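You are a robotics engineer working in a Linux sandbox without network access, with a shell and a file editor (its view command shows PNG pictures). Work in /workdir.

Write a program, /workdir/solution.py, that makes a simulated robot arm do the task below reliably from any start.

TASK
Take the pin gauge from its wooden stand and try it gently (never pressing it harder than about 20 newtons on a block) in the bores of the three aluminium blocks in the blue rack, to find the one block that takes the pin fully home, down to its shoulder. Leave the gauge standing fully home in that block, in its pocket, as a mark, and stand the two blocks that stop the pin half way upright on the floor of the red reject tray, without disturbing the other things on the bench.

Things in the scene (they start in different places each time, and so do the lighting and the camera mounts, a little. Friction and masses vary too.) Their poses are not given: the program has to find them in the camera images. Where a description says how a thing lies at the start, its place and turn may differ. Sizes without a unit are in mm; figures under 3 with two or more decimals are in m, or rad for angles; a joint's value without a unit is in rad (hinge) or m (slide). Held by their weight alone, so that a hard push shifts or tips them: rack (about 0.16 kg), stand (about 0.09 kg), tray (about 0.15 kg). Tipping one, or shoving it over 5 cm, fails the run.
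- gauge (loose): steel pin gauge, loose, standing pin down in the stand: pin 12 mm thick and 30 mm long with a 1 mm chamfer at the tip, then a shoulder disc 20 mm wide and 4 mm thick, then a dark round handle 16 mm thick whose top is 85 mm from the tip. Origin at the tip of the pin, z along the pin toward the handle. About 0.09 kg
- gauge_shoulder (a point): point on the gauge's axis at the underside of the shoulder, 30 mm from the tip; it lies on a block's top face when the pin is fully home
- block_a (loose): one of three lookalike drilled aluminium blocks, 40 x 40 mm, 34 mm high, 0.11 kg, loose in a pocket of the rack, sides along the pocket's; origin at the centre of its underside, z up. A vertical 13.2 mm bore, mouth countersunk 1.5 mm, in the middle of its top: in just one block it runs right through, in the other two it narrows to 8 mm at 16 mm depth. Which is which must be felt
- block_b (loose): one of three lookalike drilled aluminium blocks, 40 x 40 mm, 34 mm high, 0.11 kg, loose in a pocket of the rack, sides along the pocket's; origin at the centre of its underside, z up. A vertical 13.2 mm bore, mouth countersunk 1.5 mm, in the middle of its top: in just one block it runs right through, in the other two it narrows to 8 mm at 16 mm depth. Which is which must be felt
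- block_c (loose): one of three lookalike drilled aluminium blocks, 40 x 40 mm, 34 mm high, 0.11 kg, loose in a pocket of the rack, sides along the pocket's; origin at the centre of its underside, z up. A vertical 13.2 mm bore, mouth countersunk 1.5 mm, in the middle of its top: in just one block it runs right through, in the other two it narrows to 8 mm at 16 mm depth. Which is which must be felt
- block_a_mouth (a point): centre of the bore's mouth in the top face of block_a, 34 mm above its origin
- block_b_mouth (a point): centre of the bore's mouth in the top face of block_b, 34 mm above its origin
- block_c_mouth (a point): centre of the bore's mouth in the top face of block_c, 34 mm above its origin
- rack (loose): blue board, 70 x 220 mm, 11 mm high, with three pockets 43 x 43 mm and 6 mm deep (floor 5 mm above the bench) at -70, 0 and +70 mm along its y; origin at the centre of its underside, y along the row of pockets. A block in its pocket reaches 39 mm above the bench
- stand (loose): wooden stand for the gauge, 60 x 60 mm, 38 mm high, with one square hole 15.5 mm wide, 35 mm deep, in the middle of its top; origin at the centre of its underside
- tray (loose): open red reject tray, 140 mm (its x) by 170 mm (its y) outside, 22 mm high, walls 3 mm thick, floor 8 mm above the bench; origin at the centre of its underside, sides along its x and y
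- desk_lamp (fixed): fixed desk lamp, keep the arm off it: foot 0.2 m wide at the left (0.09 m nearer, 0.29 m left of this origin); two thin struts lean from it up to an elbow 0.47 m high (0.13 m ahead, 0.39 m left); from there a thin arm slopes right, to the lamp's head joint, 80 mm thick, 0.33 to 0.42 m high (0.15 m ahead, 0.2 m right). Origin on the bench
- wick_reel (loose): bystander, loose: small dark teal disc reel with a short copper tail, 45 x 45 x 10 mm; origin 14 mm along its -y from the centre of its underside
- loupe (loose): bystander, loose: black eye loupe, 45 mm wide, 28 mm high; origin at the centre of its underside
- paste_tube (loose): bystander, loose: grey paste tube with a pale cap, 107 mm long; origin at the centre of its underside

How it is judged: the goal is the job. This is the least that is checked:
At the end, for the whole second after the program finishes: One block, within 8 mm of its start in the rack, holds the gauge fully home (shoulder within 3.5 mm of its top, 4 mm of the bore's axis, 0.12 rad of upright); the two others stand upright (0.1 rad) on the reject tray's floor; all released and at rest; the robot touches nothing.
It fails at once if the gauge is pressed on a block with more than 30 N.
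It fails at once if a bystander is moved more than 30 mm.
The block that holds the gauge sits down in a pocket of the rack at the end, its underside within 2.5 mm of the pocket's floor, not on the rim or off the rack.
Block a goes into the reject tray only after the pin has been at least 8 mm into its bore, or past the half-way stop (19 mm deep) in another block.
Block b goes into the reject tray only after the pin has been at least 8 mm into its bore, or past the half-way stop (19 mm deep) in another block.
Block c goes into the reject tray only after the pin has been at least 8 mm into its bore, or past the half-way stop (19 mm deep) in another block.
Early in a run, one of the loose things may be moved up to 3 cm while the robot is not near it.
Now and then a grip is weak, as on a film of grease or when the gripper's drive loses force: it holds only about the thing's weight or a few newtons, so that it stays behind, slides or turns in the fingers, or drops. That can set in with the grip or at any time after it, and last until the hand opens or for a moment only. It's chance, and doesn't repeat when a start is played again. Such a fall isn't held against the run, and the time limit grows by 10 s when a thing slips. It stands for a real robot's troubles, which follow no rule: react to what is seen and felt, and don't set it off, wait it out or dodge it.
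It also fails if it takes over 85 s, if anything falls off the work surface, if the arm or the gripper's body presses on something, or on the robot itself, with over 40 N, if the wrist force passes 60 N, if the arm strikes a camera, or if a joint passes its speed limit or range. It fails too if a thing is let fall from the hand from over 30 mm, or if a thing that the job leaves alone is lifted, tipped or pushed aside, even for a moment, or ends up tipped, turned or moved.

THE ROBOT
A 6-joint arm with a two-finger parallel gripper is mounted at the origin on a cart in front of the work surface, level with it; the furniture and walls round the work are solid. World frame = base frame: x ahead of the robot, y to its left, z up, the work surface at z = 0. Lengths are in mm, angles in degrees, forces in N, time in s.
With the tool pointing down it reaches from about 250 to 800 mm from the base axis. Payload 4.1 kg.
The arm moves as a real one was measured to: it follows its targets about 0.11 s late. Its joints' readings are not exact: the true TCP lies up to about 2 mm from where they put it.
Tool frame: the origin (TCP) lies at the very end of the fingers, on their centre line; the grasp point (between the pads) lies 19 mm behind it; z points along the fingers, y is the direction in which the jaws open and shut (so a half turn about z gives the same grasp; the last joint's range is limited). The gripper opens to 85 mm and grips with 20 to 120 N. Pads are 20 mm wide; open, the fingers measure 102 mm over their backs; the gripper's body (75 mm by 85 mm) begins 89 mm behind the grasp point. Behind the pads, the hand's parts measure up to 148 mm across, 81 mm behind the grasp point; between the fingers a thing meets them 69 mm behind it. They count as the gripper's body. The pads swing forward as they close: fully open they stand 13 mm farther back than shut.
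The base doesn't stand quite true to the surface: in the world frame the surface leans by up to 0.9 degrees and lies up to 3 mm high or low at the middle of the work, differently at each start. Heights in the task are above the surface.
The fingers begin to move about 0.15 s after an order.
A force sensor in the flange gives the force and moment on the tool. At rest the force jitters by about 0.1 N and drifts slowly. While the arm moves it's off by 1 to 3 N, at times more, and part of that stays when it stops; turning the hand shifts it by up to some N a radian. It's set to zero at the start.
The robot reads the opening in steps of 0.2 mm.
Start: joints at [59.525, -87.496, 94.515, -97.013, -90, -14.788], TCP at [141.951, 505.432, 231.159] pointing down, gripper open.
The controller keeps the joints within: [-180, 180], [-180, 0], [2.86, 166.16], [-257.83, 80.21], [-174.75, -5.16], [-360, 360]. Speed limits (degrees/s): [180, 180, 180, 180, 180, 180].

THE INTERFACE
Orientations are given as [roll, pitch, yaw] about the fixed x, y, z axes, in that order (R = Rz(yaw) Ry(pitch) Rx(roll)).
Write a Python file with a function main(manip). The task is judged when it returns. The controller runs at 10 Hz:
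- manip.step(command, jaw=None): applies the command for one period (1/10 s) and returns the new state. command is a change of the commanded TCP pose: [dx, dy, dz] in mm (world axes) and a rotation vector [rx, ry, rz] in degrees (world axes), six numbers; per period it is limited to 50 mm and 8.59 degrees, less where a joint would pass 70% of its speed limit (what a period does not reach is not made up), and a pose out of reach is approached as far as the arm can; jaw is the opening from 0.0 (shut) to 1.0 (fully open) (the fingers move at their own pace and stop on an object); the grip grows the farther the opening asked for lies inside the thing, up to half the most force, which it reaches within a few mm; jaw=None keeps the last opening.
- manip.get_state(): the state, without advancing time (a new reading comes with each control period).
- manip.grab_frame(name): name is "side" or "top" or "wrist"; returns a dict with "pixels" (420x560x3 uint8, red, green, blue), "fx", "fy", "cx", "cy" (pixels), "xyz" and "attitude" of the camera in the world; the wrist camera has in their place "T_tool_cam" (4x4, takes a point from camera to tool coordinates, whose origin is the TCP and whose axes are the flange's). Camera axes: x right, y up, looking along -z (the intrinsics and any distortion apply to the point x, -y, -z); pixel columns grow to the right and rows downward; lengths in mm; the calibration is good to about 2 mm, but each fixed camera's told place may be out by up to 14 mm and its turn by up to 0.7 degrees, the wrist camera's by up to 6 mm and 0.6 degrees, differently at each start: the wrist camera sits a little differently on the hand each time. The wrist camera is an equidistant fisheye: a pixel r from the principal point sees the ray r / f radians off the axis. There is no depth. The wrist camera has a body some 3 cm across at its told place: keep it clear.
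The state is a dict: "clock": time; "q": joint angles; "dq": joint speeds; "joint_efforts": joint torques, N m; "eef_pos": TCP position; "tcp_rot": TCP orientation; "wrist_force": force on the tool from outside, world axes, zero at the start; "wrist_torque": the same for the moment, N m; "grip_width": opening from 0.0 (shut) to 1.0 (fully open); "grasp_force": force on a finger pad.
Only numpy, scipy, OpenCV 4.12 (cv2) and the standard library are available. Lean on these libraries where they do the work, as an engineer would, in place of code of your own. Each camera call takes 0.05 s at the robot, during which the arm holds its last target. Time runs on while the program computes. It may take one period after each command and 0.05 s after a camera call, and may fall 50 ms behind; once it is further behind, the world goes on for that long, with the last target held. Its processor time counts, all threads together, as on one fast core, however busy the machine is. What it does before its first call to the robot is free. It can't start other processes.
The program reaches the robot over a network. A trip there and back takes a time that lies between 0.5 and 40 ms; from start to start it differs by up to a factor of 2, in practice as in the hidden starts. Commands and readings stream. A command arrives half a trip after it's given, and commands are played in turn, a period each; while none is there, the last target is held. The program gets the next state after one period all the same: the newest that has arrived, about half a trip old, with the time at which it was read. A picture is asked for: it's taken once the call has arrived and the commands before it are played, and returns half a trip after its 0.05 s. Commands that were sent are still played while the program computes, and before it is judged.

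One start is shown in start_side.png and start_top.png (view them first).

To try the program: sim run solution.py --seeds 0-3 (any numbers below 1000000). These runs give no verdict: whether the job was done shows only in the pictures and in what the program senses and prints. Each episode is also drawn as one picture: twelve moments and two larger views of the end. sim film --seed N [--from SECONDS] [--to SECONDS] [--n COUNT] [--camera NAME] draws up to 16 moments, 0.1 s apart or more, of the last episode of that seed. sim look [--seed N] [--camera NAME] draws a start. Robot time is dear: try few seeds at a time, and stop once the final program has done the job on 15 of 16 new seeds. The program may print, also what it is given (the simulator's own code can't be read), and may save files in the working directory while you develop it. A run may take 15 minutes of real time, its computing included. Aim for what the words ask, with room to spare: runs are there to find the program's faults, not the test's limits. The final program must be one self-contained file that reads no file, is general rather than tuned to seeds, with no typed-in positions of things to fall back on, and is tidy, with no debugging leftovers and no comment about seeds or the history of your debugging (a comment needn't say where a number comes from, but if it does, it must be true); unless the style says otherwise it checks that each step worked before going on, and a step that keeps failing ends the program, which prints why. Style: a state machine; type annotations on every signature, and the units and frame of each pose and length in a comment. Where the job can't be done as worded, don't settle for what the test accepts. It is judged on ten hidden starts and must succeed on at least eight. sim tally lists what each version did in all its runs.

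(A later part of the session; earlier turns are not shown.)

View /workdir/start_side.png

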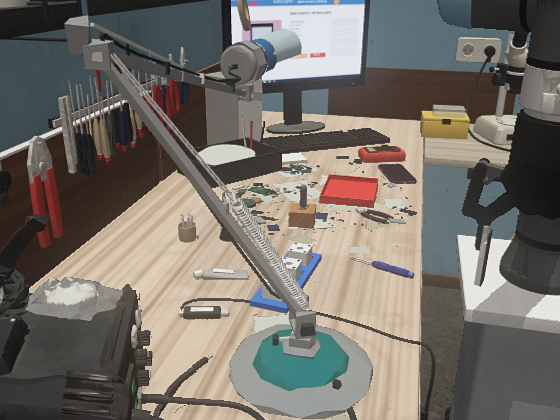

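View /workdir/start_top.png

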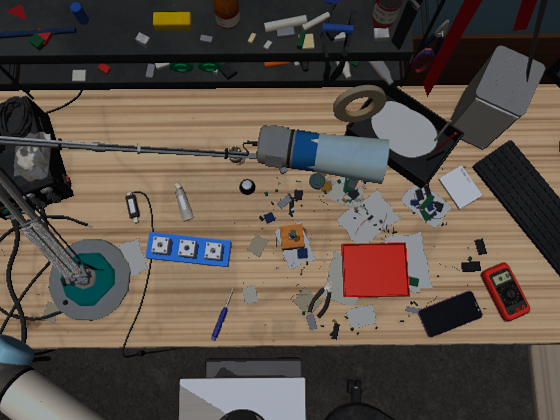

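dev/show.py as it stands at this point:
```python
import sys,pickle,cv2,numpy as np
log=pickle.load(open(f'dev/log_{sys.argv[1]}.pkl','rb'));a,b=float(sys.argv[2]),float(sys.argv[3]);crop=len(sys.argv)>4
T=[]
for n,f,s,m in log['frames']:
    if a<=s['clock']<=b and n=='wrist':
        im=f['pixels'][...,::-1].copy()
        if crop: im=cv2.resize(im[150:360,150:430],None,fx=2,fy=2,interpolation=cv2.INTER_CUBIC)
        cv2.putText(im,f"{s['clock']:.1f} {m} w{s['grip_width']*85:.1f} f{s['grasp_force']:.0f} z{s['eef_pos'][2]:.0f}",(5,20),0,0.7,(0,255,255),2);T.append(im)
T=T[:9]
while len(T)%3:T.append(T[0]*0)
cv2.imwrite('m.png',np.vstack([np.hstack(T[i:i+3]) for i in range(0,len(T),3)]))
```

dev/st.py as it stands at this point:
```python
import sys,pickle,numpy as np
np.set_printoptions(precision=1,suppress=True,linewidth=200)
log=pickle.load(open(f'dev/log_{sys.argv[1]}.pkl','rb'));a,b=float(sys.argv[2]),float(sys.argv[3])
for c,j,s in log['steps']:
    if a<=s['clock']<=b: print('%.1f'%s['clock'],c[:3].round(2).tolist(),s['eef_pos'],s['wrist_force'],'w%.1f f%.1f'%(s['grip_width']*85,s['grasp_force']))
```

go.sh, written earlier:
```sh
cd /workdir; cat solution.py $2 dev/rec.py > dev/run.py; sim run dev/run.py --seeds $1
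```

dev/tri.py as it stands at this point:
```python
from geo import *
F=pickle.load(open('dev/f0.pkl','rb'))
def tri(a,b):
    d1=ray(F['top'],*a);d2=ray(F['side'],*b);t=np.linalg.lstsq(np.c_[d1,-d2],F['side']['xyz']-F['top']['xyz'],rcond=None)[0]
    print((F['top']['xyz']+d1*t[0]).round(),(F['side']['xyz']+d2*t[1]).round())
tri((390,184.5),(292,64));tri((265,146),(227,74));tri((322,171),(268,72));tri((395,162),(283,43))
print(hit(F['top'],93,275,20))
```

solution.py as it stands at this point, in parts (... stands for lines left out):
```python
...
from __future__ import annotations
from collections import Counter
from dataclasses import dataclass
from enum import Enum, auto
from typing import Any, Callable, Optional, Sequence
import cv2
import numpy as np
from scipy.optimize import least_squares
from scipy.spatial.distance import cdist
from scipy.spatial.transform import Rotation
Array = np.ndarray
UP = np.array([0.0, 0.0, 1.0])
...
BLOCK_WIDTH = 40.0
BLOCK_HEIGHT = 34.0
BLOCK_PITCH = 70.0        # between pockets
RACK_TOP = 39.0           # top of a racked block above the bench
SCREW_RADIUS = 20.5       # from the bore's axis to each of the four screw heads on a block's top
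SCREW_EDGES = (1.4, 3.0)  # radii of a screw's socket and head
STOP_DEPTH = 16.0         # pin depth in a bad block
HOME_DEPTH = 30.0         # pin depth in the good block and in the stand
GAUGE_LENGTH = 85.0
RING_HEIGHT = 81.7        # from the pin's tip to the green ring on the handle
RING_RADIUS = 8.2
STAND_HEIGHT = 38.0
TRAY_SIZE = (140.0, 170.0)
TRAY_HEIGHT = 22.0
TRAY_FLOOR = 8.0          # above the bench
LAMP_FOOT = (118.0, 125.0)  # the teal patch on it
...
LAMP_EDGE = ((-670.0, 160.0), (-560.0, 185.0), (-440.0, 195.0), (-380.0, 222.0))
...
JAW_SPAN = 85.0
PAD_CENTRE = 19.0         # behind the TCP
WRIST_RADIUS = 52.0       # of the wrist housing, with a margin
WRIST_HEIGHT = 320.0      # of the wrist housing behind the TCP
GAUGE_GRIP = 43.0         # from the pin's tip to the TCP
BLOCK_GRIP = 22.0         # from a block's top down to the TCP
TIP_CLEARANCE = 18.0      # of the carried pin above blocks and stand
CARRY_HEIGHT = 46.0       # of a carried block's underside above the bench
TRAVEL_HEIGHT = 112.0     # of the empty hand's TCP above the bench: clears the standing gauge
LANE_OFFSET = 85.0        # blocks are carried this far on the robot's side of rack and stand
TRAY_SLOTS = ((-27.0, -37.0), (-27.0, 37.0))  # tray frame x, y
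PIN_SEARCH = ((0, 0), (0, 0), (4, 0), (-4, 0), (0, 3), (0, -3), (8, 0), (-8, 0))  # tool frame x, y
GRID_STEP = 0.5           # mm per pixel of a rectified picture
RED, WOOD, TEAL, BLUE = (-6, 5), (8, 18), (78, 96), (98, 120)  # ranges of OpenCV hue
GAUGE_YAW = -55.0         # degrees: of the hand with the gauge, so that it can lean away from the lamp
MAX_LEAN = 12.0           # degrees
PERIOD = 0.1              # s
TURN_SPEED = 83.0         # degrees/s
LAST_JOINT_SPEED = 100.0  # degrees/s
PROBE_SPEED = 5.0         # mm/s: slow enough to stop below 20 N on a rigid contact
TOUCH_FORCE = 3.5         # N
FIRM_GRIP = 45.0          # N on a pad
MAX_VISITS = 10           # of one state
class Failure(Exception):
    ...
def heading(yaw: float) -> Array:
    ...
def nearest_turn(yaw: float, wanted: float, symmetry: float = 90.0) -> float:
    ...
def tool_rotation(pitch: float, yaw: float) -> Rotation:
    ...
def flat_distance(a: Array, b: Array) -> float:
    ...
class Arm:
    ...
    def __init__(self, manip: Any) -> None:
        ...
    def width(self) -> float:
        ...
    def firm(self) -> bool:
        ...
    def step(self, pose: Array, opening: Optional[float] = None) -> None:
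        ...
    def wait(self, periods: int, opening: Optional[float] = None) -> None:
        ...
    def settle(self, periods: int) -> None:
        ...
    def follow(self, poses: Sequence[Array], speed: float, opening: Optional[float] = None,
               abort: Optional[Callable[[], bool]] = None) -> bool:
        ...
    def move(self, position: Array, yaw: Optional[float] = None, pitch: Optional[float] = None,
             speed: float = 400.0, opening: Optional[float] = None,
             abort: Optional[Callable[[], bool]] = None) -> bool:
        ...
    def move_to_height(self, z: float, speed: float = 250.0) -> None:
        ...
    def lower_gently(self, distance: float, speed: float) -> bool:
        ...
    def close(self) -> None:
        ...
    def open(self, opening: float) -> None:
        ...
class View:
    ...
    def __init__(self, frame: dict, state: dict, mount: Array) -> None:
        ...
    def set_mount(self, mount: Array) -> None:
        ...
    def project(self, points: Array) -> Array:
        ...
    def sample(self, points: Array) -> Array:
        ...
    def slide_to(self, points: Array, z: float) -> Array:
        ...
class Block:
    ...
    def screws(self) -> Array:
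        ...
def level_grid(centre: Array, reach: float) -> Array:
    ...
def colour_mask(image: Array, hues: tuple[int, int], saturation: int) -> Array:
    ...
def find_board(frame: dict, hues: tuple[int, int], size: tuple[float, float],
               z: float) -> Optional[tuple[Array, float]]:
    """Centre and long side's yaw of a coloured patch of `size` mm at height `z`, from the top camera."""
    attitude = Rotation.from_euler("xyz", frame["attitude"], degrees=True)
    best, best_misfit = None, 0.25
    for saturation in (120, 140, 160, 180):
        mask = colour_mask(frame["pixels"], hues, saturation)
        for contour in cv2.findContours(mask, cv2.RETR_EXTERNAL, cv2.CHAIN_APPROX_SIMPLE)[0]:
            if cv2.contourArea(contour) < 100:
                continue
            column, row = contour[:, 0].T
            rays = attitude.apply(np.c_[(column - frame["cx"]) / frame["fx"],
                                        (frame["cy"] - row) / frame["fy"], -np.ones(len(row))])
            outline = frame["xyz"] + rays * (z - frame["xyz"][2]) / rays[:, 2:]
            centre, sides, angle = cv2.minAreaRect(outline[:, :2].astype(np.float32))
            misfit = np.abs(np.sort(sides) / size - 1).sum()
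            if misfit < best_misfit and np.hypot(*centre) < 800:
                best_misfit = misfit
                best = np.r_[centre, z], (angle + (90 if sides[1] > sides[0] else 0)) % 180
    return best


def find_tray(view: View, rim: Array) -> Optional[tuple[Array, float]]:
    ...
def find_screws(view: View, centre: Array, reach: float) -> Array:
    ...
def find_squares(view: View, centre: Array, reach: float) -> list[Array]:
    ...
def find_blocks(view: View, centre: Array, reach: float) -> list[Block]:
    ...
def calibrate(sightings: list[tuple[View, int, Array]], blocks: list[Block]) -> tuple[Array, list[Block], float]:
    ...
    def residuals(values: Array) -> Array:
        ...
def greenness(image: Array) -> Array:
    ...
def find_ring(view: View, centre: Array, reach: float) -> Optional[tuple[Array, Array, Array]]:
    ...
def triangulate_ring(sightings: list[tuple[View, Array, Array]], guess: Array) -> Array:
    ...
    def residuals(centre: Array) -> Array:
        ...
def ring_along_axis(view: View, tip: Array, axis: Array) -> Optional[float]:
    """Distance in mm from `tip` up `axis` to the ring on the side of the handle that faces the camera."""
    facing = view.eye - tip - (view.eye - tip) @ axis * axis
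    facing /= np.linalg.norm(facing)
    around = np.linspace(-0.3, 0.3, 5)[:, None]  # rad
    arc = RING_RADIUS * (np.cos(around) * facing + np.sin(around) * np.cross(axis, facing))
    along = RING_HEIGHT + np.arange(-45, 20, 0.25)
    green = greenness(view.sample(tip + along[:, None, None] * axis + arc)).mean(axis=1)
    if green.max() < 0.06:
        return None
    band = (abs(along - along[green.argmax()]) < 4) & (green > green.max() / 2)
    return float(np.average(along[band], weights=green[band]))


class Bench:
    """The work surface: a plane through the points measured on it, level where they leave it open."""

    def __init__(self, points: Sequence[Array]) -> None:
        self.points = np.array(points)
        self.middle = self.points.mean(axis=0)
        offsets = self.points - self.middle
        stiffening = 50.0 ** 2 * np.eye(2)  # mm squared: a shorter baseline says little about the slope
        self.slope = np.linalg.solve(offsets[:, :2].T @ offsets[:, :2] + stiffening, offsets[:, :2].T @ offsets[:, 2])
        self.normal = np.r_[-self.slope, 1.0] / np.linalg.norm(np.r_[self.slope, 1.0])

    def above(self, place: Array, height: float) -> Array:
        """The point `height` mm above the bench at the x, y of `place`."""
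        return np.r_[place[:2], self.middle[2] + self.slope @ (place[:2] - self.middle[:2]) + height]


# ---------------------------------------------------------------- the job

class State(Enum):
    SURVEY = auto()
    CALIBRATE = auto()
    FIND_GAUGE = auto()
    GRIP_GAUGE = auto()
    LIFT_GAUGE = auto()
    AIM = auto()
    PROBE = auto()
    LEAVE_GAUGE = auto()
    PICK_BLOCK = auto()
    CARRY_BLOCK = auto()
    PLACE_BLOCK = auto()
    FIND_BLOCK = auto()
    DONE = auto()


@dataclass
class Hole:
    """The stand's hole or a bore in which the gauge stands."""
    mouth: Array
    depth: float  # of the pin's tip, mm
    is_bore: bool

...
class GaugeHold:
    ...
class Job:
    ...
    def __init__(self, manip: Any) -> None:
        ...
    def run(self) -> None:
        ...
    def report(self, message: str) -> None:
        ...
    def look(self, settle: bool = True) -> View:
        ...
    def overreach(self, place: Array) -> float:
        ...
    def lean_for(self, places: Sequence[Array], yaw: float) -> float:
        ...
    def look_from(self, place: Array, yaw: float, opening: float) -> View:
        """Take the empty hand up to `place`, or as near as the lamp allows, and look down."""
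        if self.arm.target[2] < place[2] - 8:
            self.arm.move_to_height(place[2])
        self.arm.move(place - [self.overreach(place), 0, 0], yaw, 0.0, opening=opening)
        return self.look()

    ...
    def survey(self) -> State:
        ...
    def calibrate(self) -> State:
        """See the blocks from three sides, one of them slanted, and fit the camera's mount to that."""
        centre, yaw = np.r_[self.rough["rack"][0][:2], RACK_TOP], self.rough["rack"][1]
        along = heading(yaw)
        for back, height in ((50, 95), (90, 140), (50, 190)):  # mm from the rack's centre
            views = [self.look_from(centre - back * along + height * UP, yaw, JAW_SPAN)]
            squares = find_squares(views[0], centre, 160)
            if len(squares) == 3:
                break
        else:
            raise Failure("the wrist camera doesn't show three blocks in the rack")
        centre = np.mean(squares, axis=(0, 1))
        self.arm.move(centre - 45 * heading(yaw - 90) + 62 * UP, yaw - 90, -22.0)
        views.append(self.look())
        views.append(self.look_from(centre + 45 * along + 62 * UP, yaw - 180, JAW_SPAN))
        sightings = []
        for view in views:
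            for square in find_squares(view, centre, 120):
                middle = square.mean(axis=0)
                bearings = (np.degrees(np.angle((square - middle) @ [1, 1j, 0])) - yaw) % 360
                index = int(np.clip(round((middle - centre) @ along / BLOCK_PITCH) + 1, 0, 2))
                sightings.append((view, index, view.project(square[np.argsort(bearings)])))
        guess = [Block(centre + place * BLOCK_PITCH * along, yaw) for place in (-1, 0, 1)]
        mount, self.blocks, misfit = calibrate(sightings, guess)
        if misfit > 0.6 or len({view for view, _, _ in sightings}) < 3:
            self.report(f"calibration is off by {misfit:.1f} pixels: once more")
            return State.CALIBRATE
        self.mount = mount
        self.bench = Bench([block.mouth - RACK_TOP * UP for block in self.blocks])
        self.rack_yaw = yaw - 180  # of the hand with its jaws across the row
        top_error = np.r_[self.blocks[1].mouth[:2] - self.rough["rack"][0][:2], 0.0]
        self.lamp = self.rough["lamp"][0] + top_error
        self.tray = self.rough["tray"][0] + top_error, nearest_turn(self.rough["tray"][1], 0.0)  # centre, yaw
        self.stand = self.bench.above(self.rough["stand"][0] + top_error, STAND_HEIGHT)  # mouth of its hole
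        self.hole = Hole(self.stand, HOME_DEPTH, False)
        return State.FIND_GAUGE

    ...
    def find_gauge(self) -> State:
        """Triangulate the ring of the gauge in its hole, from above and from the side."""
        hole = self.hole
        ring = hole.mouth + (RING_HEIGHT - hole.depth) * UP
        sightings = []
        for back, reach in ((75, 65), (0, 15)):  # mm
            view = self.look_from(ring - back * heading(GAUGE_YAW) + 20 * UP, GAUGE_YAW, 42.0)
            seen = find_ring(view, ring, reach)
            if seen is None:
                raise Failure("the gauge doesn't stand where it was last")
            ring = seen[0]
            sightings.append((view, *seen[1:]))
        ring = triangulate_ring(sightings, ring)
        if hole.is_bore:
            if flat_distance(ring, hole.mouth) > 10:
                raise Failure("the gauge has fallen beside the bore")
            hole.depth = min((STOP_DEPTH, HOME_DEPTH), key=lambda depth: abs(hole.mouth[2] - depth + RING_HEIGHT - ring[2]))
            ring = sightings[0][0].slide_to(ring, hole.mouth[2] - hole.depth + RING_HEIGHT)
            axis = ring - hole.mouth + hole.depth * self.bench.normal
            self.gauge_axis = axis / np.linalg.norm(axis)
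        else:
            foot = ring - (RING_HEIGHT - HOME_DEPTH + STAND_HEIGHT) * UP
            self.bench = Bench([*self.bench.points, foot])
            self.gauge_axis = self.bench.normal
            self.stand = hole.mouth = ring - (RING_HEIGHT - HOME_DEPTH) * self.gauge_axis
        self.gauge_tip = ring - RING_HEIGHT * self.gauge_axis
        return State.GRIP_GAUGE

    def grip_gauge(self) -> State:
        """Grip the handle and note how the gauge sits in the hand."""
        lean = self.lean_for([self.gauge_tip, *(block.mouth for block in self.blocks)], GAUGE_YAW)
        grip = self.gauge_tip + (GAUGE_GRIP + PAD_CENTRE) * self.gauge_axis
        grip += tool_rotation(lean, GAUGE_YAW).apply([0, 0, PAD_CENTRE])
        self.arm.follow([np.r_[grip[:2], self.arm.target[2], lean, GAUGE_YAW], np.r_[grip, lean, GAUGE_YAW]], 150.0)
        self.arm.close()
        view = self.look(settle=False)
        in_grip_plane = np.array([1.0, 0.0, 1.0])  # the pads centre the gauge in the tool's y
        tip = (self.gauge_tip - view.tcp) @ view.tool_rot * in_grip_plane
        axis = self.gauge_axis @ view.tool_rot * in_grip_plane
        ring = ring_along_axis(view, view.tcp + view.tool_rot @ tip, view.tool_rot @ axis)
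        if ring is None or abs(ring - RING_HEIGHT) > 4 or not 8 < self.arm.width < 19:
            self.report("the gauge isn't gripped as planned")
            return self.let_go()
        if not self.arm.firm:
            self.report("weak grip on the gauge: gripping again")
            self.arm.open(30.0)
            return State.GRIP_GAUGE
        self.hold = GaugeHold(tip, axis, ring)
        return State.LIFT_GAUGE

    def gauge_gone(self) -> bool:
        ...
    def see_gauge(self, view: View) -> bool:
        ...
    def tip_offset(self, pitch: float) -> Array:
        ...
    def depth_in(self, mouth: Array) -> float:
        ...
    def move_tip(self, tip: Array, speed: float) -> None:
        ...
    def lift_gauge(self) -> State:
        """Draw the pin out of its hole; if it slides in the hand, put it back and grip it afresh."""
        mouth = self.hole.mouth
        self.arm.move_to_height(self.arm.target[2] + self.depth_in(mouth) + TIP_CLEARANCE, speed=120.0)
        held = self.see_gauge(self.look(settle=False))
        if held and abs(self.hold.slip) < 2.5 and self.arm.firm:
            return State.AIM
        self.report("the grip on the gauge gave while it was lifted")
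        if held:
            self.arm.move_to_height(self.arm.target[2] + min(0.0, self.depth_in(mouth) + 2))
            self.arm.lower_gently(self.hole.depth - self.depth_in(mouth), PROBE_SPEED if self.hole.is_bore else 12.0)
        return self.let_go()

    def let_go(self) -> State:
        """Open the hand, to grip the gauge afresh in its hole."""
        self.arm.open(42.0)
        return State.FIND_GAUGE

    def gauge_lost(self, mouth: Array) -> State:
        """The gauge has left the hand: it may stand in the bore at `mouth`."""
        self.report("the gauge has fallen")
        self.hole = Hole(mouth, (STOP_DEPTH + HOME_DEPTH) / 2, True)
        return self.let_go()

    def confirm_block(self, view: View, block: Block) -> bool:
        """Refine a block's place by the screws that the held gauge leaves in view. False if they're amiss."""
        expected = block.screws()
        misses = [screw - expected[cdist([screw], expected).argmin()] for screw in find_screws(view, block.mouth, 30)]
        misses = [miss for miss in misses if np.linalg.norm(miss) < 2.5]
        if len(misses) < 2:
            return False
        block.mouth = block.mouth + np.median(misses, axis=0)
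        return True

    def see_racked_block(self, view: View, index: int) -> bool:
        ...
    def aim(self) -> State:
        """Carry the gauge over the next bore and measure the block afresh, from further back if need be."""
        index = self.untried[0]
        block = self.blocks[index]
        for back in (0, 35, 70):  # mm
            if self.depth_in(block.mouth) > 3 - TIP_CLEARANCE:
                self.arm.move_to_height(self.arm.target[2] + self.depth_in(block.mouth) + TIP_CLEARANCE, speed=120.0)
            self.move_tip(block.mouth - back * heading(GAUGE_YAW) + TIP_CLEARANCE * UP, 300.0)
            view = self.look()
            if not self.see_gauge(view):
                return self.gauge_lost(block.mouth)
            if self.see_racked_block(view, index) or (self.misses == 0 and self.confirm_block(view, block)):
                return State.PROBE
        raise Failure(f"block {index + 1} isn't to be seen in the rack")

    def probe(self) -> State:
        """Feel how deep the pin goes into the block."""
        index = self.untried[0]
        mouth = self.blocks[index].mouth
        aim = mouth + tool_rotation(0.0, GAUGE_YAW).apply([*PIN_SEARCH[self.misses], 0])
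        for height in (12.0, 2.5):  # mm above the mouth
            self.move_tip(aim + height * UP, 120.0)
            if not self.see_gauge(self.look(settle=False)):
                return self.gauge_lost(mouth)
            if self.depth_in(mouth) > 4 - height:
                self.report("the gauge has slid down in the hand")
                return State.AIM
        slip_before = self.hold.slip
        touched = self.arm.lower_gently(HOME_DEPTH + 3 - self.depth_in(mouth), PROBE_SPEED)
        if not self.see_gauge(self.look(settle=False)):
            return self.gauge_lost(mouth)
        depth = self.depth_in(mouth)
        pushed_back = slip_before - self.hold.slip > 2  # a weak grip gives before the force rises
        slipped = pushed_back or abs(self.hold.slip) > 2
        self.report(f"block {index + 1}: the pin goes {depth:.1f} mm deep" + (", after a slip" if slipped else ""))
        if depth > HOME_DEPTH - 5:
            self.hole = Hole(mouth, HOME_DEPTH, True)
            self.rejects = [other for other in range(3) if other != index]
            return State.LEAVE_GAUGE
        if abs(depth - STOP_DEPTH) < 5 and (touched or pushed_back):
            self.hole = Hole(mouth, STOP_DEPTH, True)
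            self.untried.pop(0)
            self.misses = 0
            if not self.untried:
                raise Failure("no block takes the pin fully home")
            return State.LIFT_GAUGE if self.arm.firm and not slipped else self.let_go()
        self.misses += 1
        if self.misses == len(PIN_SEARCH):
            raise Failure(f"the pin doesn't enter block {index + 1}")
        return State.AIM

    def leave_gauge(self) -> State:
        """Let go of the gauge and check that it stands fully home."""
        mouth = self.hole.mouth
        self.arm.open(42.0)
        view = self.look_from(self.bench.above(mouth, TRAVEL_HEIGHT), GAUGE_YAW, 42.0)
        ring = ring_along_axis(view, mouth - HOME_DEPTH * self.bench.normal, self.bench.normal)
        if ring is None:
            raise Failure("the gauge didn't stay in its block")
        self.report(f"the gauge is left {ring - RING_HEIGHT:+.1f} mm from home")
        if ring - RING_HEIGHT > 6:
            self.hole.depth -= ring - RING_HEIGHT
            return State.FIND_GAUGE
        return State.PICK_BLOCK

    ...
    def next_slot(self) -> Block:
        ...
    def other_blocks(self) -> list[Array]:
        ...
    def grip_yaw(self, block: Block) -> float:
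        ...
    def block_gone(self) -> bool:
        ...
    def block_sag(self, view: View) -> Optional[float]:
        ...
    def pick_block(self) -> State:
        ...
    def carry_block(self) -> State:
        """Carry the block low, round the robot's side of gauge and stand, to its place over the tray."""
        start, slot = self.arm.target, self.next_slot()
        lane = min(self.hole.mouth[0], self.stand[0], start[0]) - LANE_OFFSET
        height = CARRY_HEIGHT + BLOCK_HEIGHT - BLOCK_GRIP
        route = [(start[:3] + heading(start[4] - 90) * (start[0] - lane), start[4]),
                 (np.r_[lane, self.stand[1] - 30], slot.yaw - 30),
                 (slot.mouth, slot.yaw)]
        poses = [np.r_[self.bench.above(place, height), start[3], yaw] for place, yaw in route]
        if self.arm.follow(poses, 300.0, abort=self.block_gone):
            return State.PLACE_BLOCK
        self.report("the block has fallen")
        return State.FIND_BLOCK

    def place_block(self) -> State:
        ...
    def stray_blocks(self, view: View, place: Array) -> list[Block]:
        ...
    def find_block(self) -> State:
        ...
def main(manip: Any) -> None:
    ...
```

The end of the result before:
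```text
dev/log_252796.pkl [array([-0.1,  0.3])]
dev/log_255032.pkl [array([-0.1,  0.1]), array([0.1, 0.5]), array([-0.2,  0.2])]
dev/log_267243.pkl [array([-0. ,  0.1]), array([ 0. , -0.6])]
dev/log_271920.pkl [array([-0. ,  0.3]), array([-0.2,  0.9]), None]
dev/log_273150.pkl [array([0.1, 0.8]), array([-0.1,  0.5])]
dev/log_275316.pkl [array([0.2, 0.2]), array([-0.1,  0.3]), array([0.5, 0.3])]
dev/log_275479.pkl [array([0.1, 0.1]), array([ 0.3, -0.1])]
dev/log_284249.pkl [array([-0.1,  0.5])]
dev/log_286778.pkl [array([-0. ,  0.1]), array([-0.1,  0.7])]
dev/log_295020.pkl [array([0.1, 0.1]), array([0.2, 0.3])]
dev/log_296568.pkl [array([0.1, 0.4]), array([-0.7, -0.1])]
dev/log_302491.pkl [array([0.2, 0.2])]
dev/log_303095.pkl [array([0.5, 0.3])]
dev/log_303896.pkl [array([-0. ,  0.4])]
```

```bash
cd /workdir; cat > dev/injB.py <<'E'


def _inject():
    n=Counter()
    def glitch(self,plan):
        st=self.arm.step;cnt=[0]
        def s(pose,opening=None):
            cnt[0]+=1
            st(pose,plan.get(cnt[0],opening))
        self.arm.step=s
    def hook(name,plans):
        fn=getattr(Job,name)
        def w(self):
            k=self.__dict__.setdefault('n',Counter());k[name]+=1
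            if k[name] in plans: glitch(self,plans[k[name]])
            return fn(self)
        setattr(Job,name,w)
    hook('lift_gauge',{1:{1:18.0,2:18.0,3:0.0}})
    hook('probe',{1:{2:20.0,6:0.0}})
    hook('carry_block',{1:{7:42.0,9:0.0},3:{15:42.0,17:0.0}})
_inject()
E
bash dev/go.sh 5-6 dev/injB.py
```

```text
seed 5: ran (67.82 s, 0.28 s of it while the program computed)
  peaks (forces smoothed over 0.04 s; joint_speed as a share of its limit): {'wrist_N': 9.3, 'joint_speed': 0.58}
  printed:
     10.0 s  the grip on the gauge gave while it was lifted
     19.6 s  the gauge has slid down in the hand
     27.0 s  block 1: the pin goes 22.2 mm deep, after a slip
     35.4 s  block 1: the pin goes 22.4 mm deep, after a slip
     40.7 s  block 1: the pin goes 6.2 mm deep, after a slip
     45.8 s  block 1: the pin goes 6.3 mm deep, after a slip
     51.0 s  block 1: the pin goes 6.6 mm deep, after a slip
     56.1 s  block 1: the pin goes 6.2 mm deep, after a slip
     61.3 s  block 1: the pin goes 6.2 mm deep, after a slip
     66.4 s  block 1: the pin goes 6.2 mm deep, after a slip
     66.4 s  stopped: the pin doesn't enter block 1
    survey@0.0 calibrate@0.0 find_gauge@5.8 grip_gauge@8.1 lift_gauge@9.2 find_gauge@13.6 grip_gauge@15.5 lift_gauge@16.7 aim@17.5 probe@18.8 aim@19.6 probe@20.9 aim@27.0 probe@29.1 aim@35.4 probe@37.5 aim@40.7 probe@42.7 aim@45.8 probe@47.8 aim@51.0 probe@53.0 aim@56.1 probe@58.1 aim@61.3 probe@63.3
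    log 267243 mount [-3.7 -0.9 -0.9  0.1  0.   0.1 -0.1] lamp [403.4 391.3  30. ] stand [ 500.1 -142.    34.9] minpitch -0.1 tray (array([ 528.3, -346.5,   22. ]), 5.941842555999756)
    low pad force [(9.7, 1.8), (19.2, 9.2)]
seed 6: ran (73.51 s, 0.94 s of it while the program computed)
  peaks (forces smoothed over 0.04 s; joint_speed as a share of its limit): {'wrist_N': 19.65, 'joint_speed': 0.58}
  printed:
     10.2 s  the grip on the gauge gave while it was lifted
     19.3 s  the gauge has slid down in the hand
     25.4 s  block 1: the pin goes 15.8 mm deep, after a slip
     38.2 s  block 2: the pin goes 30.3 mm deep
     39.8 s  the gauge is left -1.9 mm from home
     44.1 s  the block has fallen
     53.8 s  block 1 stands in the tray
     60.0 s  the block has fallen
     71.9 s  block 3 stands in the tray
     71.9 s  done
    survey@0.0 calibrate@0.0 find_gauge@5.7 grip_gauge@8.2 lift_gauge@9.4 find_gauge@13.7 grip_gauge@15.6 lift_gauge@16.8 aim@17.6 probe@18.6 aim@19.3 probe@20.6 find_gauge@25.9 grip_gauge@27.8 lift_gauge@29.0 aim@29.6 probe@30.4 leave_gauge@38.2 pick_block@39.8 carry_block@42.9 find_block@44.1 pick_block@44.8 carry_block@48.0 place_block@50.0 find_block@53.0 pick_block@53.8 carry_block@58.0 find_block@60.0 pick_block@62.4 carry_block@65.7 place_block@68.2 find_block@71.1
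    log 286778 mount [ 0.7 -0.9  4.8  0.2 -0.1 -0.1  0. ] lamp [402.9 401.3  30. ] stand [ 475.6 -128.4   40.2] minpitch -0.1 tray (array([ 539.3, -320.2,   23.7]), -6.009010314941406)
    low pad force [(9.8, 1.6), (18.9, 9.9), (43.8, 19.1), (59.7, 18.8)]
    placed [array([-31.2, -34.4]), array([-22.5,  39.2])] [1.5, 0.3]
seed 5 drawn, picture: /workdir/pics/film_36_5.png
seed 6 drawn, picture: /workdir/pics/film_36_6.png
2 run
```

```bash
cd /workdir; python3 dev/show.py 267243 18 36 c; python3 dev/st.py 267243 24 27.1
```

View /workdir/m.png

```text
24.0 [0.0, 0.0, -0.5] [493.8   4.9 100.4] [ 4.2 -5.2 -0.6] w11.2 f60.3
24.1 [0.0, 0.0, -0.5] [493.8   4.9  99.9] [ 3.9 -5.5 -0.6] w11.2 f60.3
24.2 [0.0, 0.0, -0.5] [493.8   4.9  99.4] [ 3.9 -5.1 -0.2] w11.2 f60.3
24.3 [0.0, 0.0, -0.5] [493.8   4.9  98.9] [ 4.  -5.1 -0.7] w11.2 f60.3
24.4 [0.0, 0.0, -0.5] [493.8   4.9  98.4] [ 4.  -5.  -0.9] w11.2 f60.3
24.5 [0.0, 0.0, -0.5] [493.8   4.9  97.9] [ 3.5 -5.  -0.9] w11.2 f60.3
24.6 [0.0, 0.0, -0.5] [493.8   4.9  97.4] [ 3.8 -4.8 -1.3] w11.2 f60.3
24.7 [0.0, 0.0, -0.5] [493.8   4.9  96.9] [ 4.  -4.4 -0.7] w11.2 f60.3
24.8 [0.0, 0.0, -0.5] [493.8   4.9  96.4] [ 4.7 -4.8 -0.9] w11.2 f60.3
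24.9 [0.0, 0.0, -0.5] [493.8   4.9  95.9] [ 4.3 -4.3 -1.3] w11.2 f60.3
25.0 [0.0, 0.0, -0.5] [493.8   4.9  95.4] [ 4.4 -4.4 -0.5] w11.2 f60.3
25.1 [0.0, 0.0, -0.5] [493.8   4.9  94.9] [ 4.8 -4.4 -0.3] w11.2 f60.3
25.2 [0.0, 0.0, -0.5] [493.8   4.9  94.4] [ 5.2 -4.9 -0.8] w11.2 f60.3
25.3 [0.0, 0.0, -0.5] [493.8   4.9  93.9] [ 4.  -4.6 -1. ] w11.2 f60.3
25.4 [0.0, 0.0, -0.5] [493.8   4.9  93.4] [ 3.9 -4.5 -0.4] w11.2 f60.3
25.5 [0.0, 0.0, -0.5] [493.8   4.9  92.9] [ 4.  -4.3 -0.7] w11.2 f60.3
25.6 [0.0, 0.0, -0.5] [493.8   4.9  92.4] [ 3.8 -4.3 -0.3] w11.2 f60.3
25.7 [0.0, 0.0, -0.5] [493.8   4.9  91.9] [ 4.5 -4.3 -0.1] w11.2 f60.3
25.8 [0.0, 0.0, -0.5] [493.8   4.9  91.4] [ 3.6 -4.4 -0.4] w11.2 f60.3
25.9 [0.0, 0.0, -0.5] [493.8   4.9  90.9] [ 3.9 -4.4 -0.5] w11.2 f60.3
26.0 [0.0, 0.0, -0.5] [493.8   4.9  90.4] [ 4.3 -4.2 -0.6] w11.2 f60.3
26.1 [0.0, 0.0, -0.5] [493.8   4.9  89.9] [ 4.4 -4.6 -0.5] w11.2 f60.3
26.2 [0.0, 0.0, -0.5] [493.8   4.9  89.4] [ 4.7 -4.1 -0.2] w11.2 f60.3
26.3 [0.0, 0.0, -0.5] [493.8   4.9  88.9] [ 4.4 -4.4 -1. ] w11.2 f60.3
26.4 [0.0, 0.0, -0.5] [493.8   4.9  88.4] [ 5.1 -4.  -0.8] w11.2 f60.3
26.5 [0.0, 0.0, -0.5] [493.8   4.9  87.9] [ 4.5 -3.7 -0.2] w11.2 f60.3
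26.6 [0.0, 0.0, -0.5] [493.8   4.9  87.4] [ 4.6 -4.  -0.4] w11.2 f60.3
26.7 [0.0, 0.0, -0.5] [493.8   4.9  86.9] [ 4.5 -4.1  0.1] w11.2 f60.3
26.8 [0.0, 0.0, -0.5] [493.9   4.9  86.6] [ 2.6 -4.1  5.1] w11.2 f60.7
26.9 [0.0, 0.0, 0.25] [494.1   4.8  86.4] [ 2.4 -3.7  8. ] w11.2 f61.1
27.0 [0.0, 0.0, 0.0] [494.1   4.8  86.4] [ 2.6 -3.7  7. ] w11.2 f61.0
```

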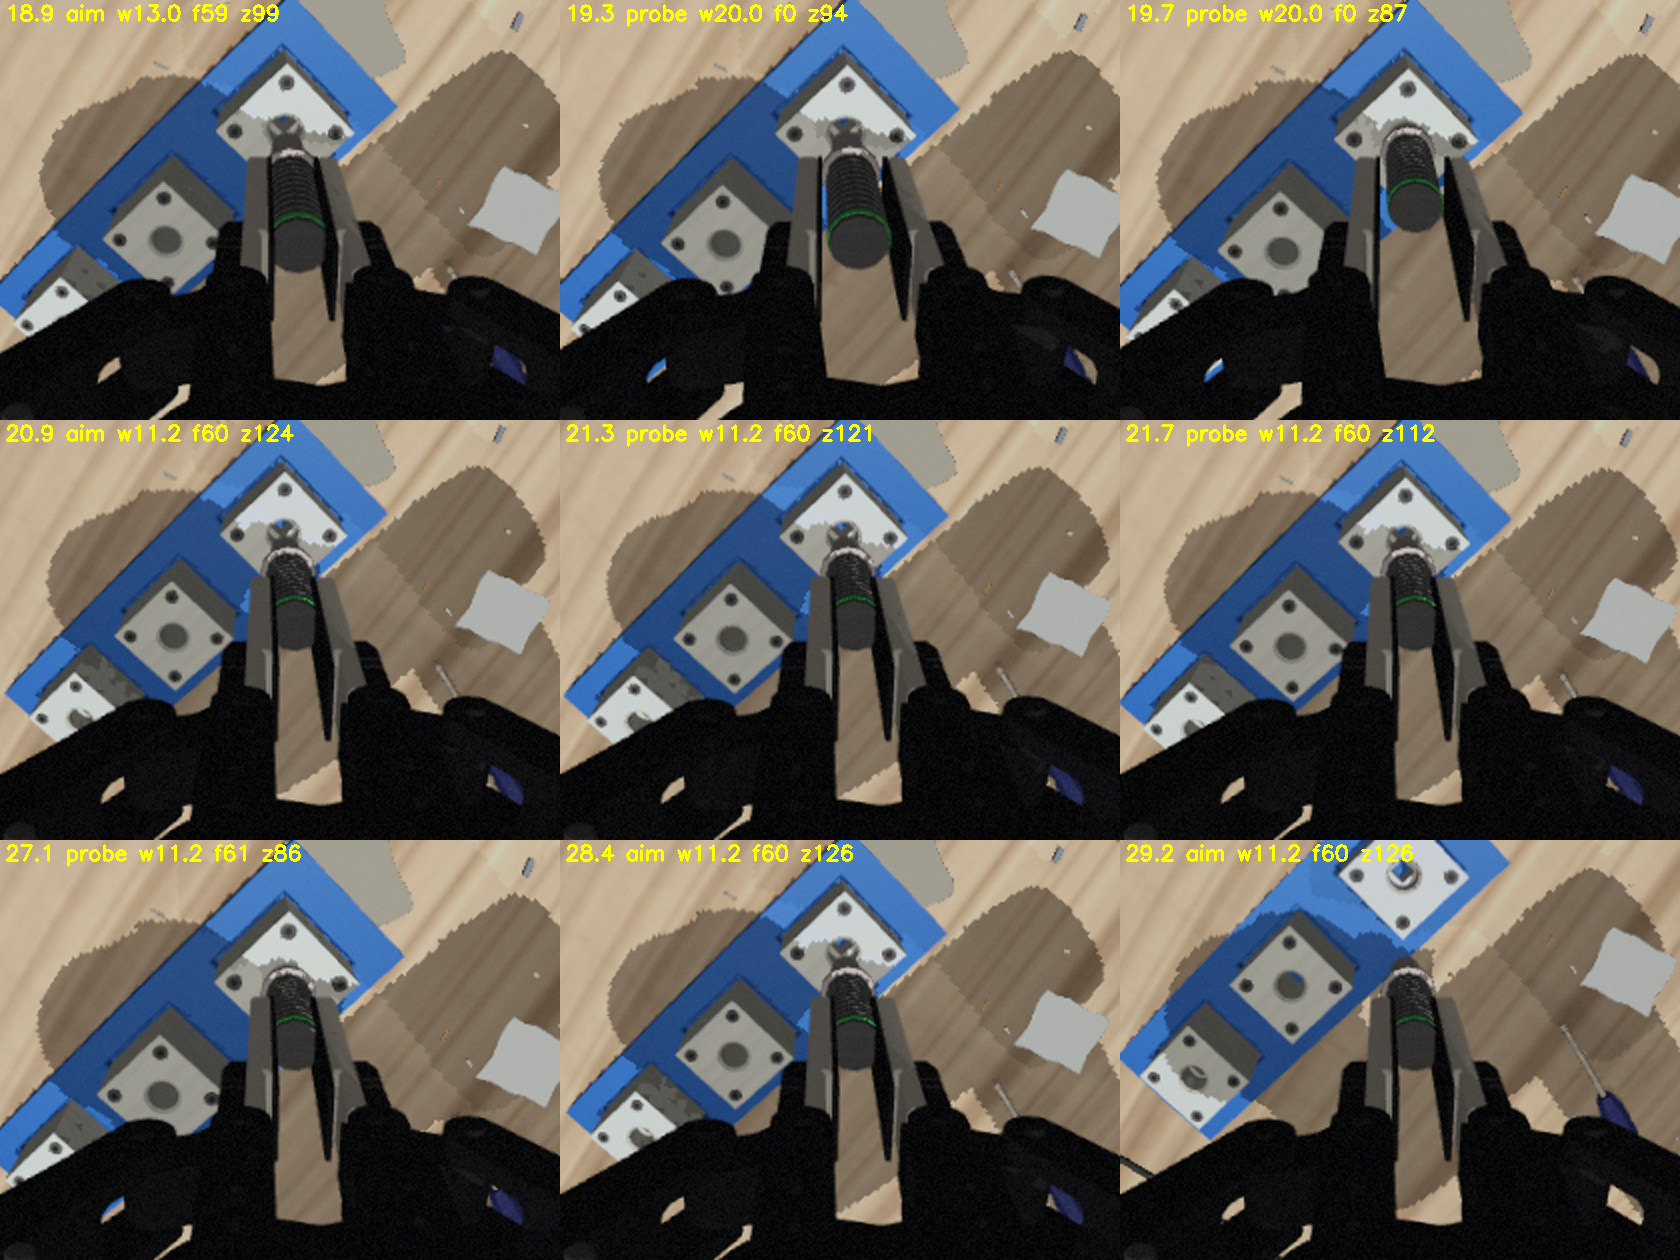

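```bash
cd /workdir; python3 - <<'E'
s=open('solution.py').read()
def rep(a,b):
    global s
    assert s.count(a)==1,(s.count(a),a); s=s.replace(a,b)
def between(a,b,new):
    global s
    i=s.index(a);j=s.index(b,i);s=s[:i]+new+s[j:]
rep('''    depth: float  # of the pin's tip, mm
    is_bore: bool
''','''    depth: float          # of the pin's tip, mm
    block: Optional[int]  # index of the block; None for the stand
''')
rep("Hole(self.stand, HOME_DEPTH, False)","Hole(self.stand, HOME_DEPTH, None)")
rep("PROBE_SPEED if self.hole.is_bore else 12.0)","speed)")
rep("            self.arm.move_to_height(self.arm.target[2] + min(0.0, self.depth_in(mouth) + 2))\n","            speed = 12.0 if self.hole.block is None else PROBE_SPEED\n            self.arm.move_to_height(self.arm.target[2] + min(0.0, self.depth_in(mouth) + 2))\n")
between("        if hole.is_bore:","    def grip_gauge",'''        if hole.block is None:
            foot = ring - (RING_HEIGHT - HOME_DEPTH + STAND_HEIGHT) * UP
            self.bench = Bench([*self.bench.points, foot])
            self.gauge_axis = self.bench.normal
            self.stand = hole.mouth = ring - (RING_HEIGHT - HOME_DEPTH) * self.gauge_axis
        else:
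            depth = hole.mouth[2] + RING_HEIGHT - ring[2]
            self.report(f"block {hole.block + 1}: the gauge stands {depth:.1f} mm deep")
            if flat_distance(ring, hole.mouth) > 10 or depth < STOP_DEPTH / 2:
                raise Failure("the gauge has fallen and doesn't stand in the bore")
            if self.record(hole.block, depth):
                return State.LEAVE_GAUGE
            ring = sightings[0][0].slide_to(ring, hole.mouth[2] - STOP_DEPTH + RING_HEIGHT)
            axis = ring - hole.mouth + STOP_DEPTH * self.bench.normal
            self.gauge_axis = axis / np.linalg.norm(axis)
        self.gauge_tip = ring - RING_HEIGHT * self.gauge_axis
        return State.GRIP_GAUGE

    def record(self, index: int, depth: float) -> bool:
        """Note that the pin rests `depth` mm deep in a block. True if that is fully home."""
        home = depth > (STOP_DEPTH + HOME_DEPTH) / 2
        self.hole = Hole(self.blocks[index].mouth, HOME_DEPTH if home else STOP_DEPTH, index)
        self.misses = 0
        if home:
            self.rejects = [other for other in range(3) if other != index]
        else:
            self.untried = [other for other in self.untried if other != index]
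            if not self.untried:
                raise Failure("no block takes the pin fully home")
        return home

''')
between("    def gauge_lost(","    def confirm_block",'''    def after_slip(self, index: int) -> State:
        """Let go of a gauge that has slipped or fallen at a block, to see how it stands in the bore."""
        self.report(f"the gauge has slipped at block {index + 1}")
        self.hole = Hole(self.blocks[index].mouth, (STOP_DEPTH + HOME_DEPTH) / 2, index)
        return self.let_go()

''')
s=s.replace("self.gauge_lost(block.mouth)","self.after_slip(index)").replace("self.gauge_lost(mouth)","self.after_slip(index)")
between("        slip_before = self.hold.slip","        self.misses += 1",'''        slip_before = self.hold.slip
        touched = self.arm.lower_gently(HOME_DEPTH + 4 - self.depth_in(mouth), PROBE_SPEED)
        held = self.see_gauge(self.look(settle=False))
        depth = self.depth_in(mouth)
        sound = self.arm.firm and max(abs(slip_before), abs(self.hold.slip)) < 2
        if not held or (not sound and depth > STOP_DEPTH - 5):
            return self.after_slip(index)
        self.report(f"block {index + 1}: the pin goes {depth:.1f} mm deep")
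        if depth > HOME_DEPTH - 4 or (touched and abs(depth - STOP_DEPTH) < 4):
            return State.LEAVE_GAUGE if self.record(index, depth) else State.LIFT_GAUGE
''')
rep('''        if ring - RING_HEIGHT > 6:
            self.hole.depth -= ring - RING_HEIGHT
            return State.FIND_GAUGE
        return State.PICK_BLOCK
''','''        return State.PICK_BLOCK if ring - RING_HEIGHT < 6 else State.FIND_GAUGE
''')
between("        lane = min(self.hole","        poses = [np.r_",'''        lane = min(min(self.hole.mouth[0], self.stand[0]) - LANE_OFFSET, start[0])  # x
        past_stand = self.stand[1] - 30  # y
        route = [(np.r_[lane, start[1]], start[4]), (np.r_[lane, past_stand], slot.yaw - 30), (slot.mouth, slot.yaw)]
        if start[1] < past_stand - 30:
            route = route[-1:]
        height = CARRY_HEIGHT + BLOCK_HEIGHT - BLOCK_GRIP
''')
rep('''        self.arm.move(place - [self.overreach(place), 0, 0], yaw, 0.0, opening=opening)
        return self.look()
''','''        goal = np.r_[place[0] - self.overreach(place), place[1:], 0.0, yaw]
        midway = (self.arm.target + goal) / 2
        midway[0] -= self.overreach(midway + np.r_[10, 0, 0, 0, 0])
        self.arm.follow([midway, goal], 400.0, opening)
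        return self.look()
''')
open('solution.py','w').write(s)
E
rm -f pics/look_*; for s in $(seq 100 159); do sim look --seed $s --camera top >/dev/null; done
cat > dev/topt.py <<'E'
import sys;sys.path.insert(0,'.')
import re,inspect,solution as S
from solution import *
import pickle,glob
src=inspect.getsource(find_board).replace('return best','return best_misfit if best is None else (best_misfit,best[0])');exec(src)
f=pickle.load(open('dev/f0.pkl','rb'))['top'];R=[]
for p in sorted(glob.glob('pics/look_*')):
    f['pixels']=cv2.imread(p)[...,::-1].copy()
    r=[find_board(f,BLUE,(70,220),11),find_board(f,WOOD,(60,60),38),find_board(f,RED,TRAY_SIZE,22),find_board(f,TEAL,LAMP_FOOT,30)]
    if any(isinstance(x,float) for x in r): print(p,r);continue
    R.append([np.r_[x[0],x[1][:2]] for x in r])
np.set_printoptions(precision=2,suppress=True);R=np.array(R);print(len(R),'\n',R.min(0),'\n',R.max(0))
E
python3 dev/topt.py
```

```text
60 
 [[   0.    414.17   39.82]
 [   0.    421.03 -182.59]
 [   0.    415.35 -390.9 ]
 [   0.05  345.6   377.1 ]] 
 [[   0.06  571.63  186.68]
 [   0.1   539.78  -30.69]
 [   0.05  569.44 -238.59]
 [   0.17  488.99  444.69]]
```

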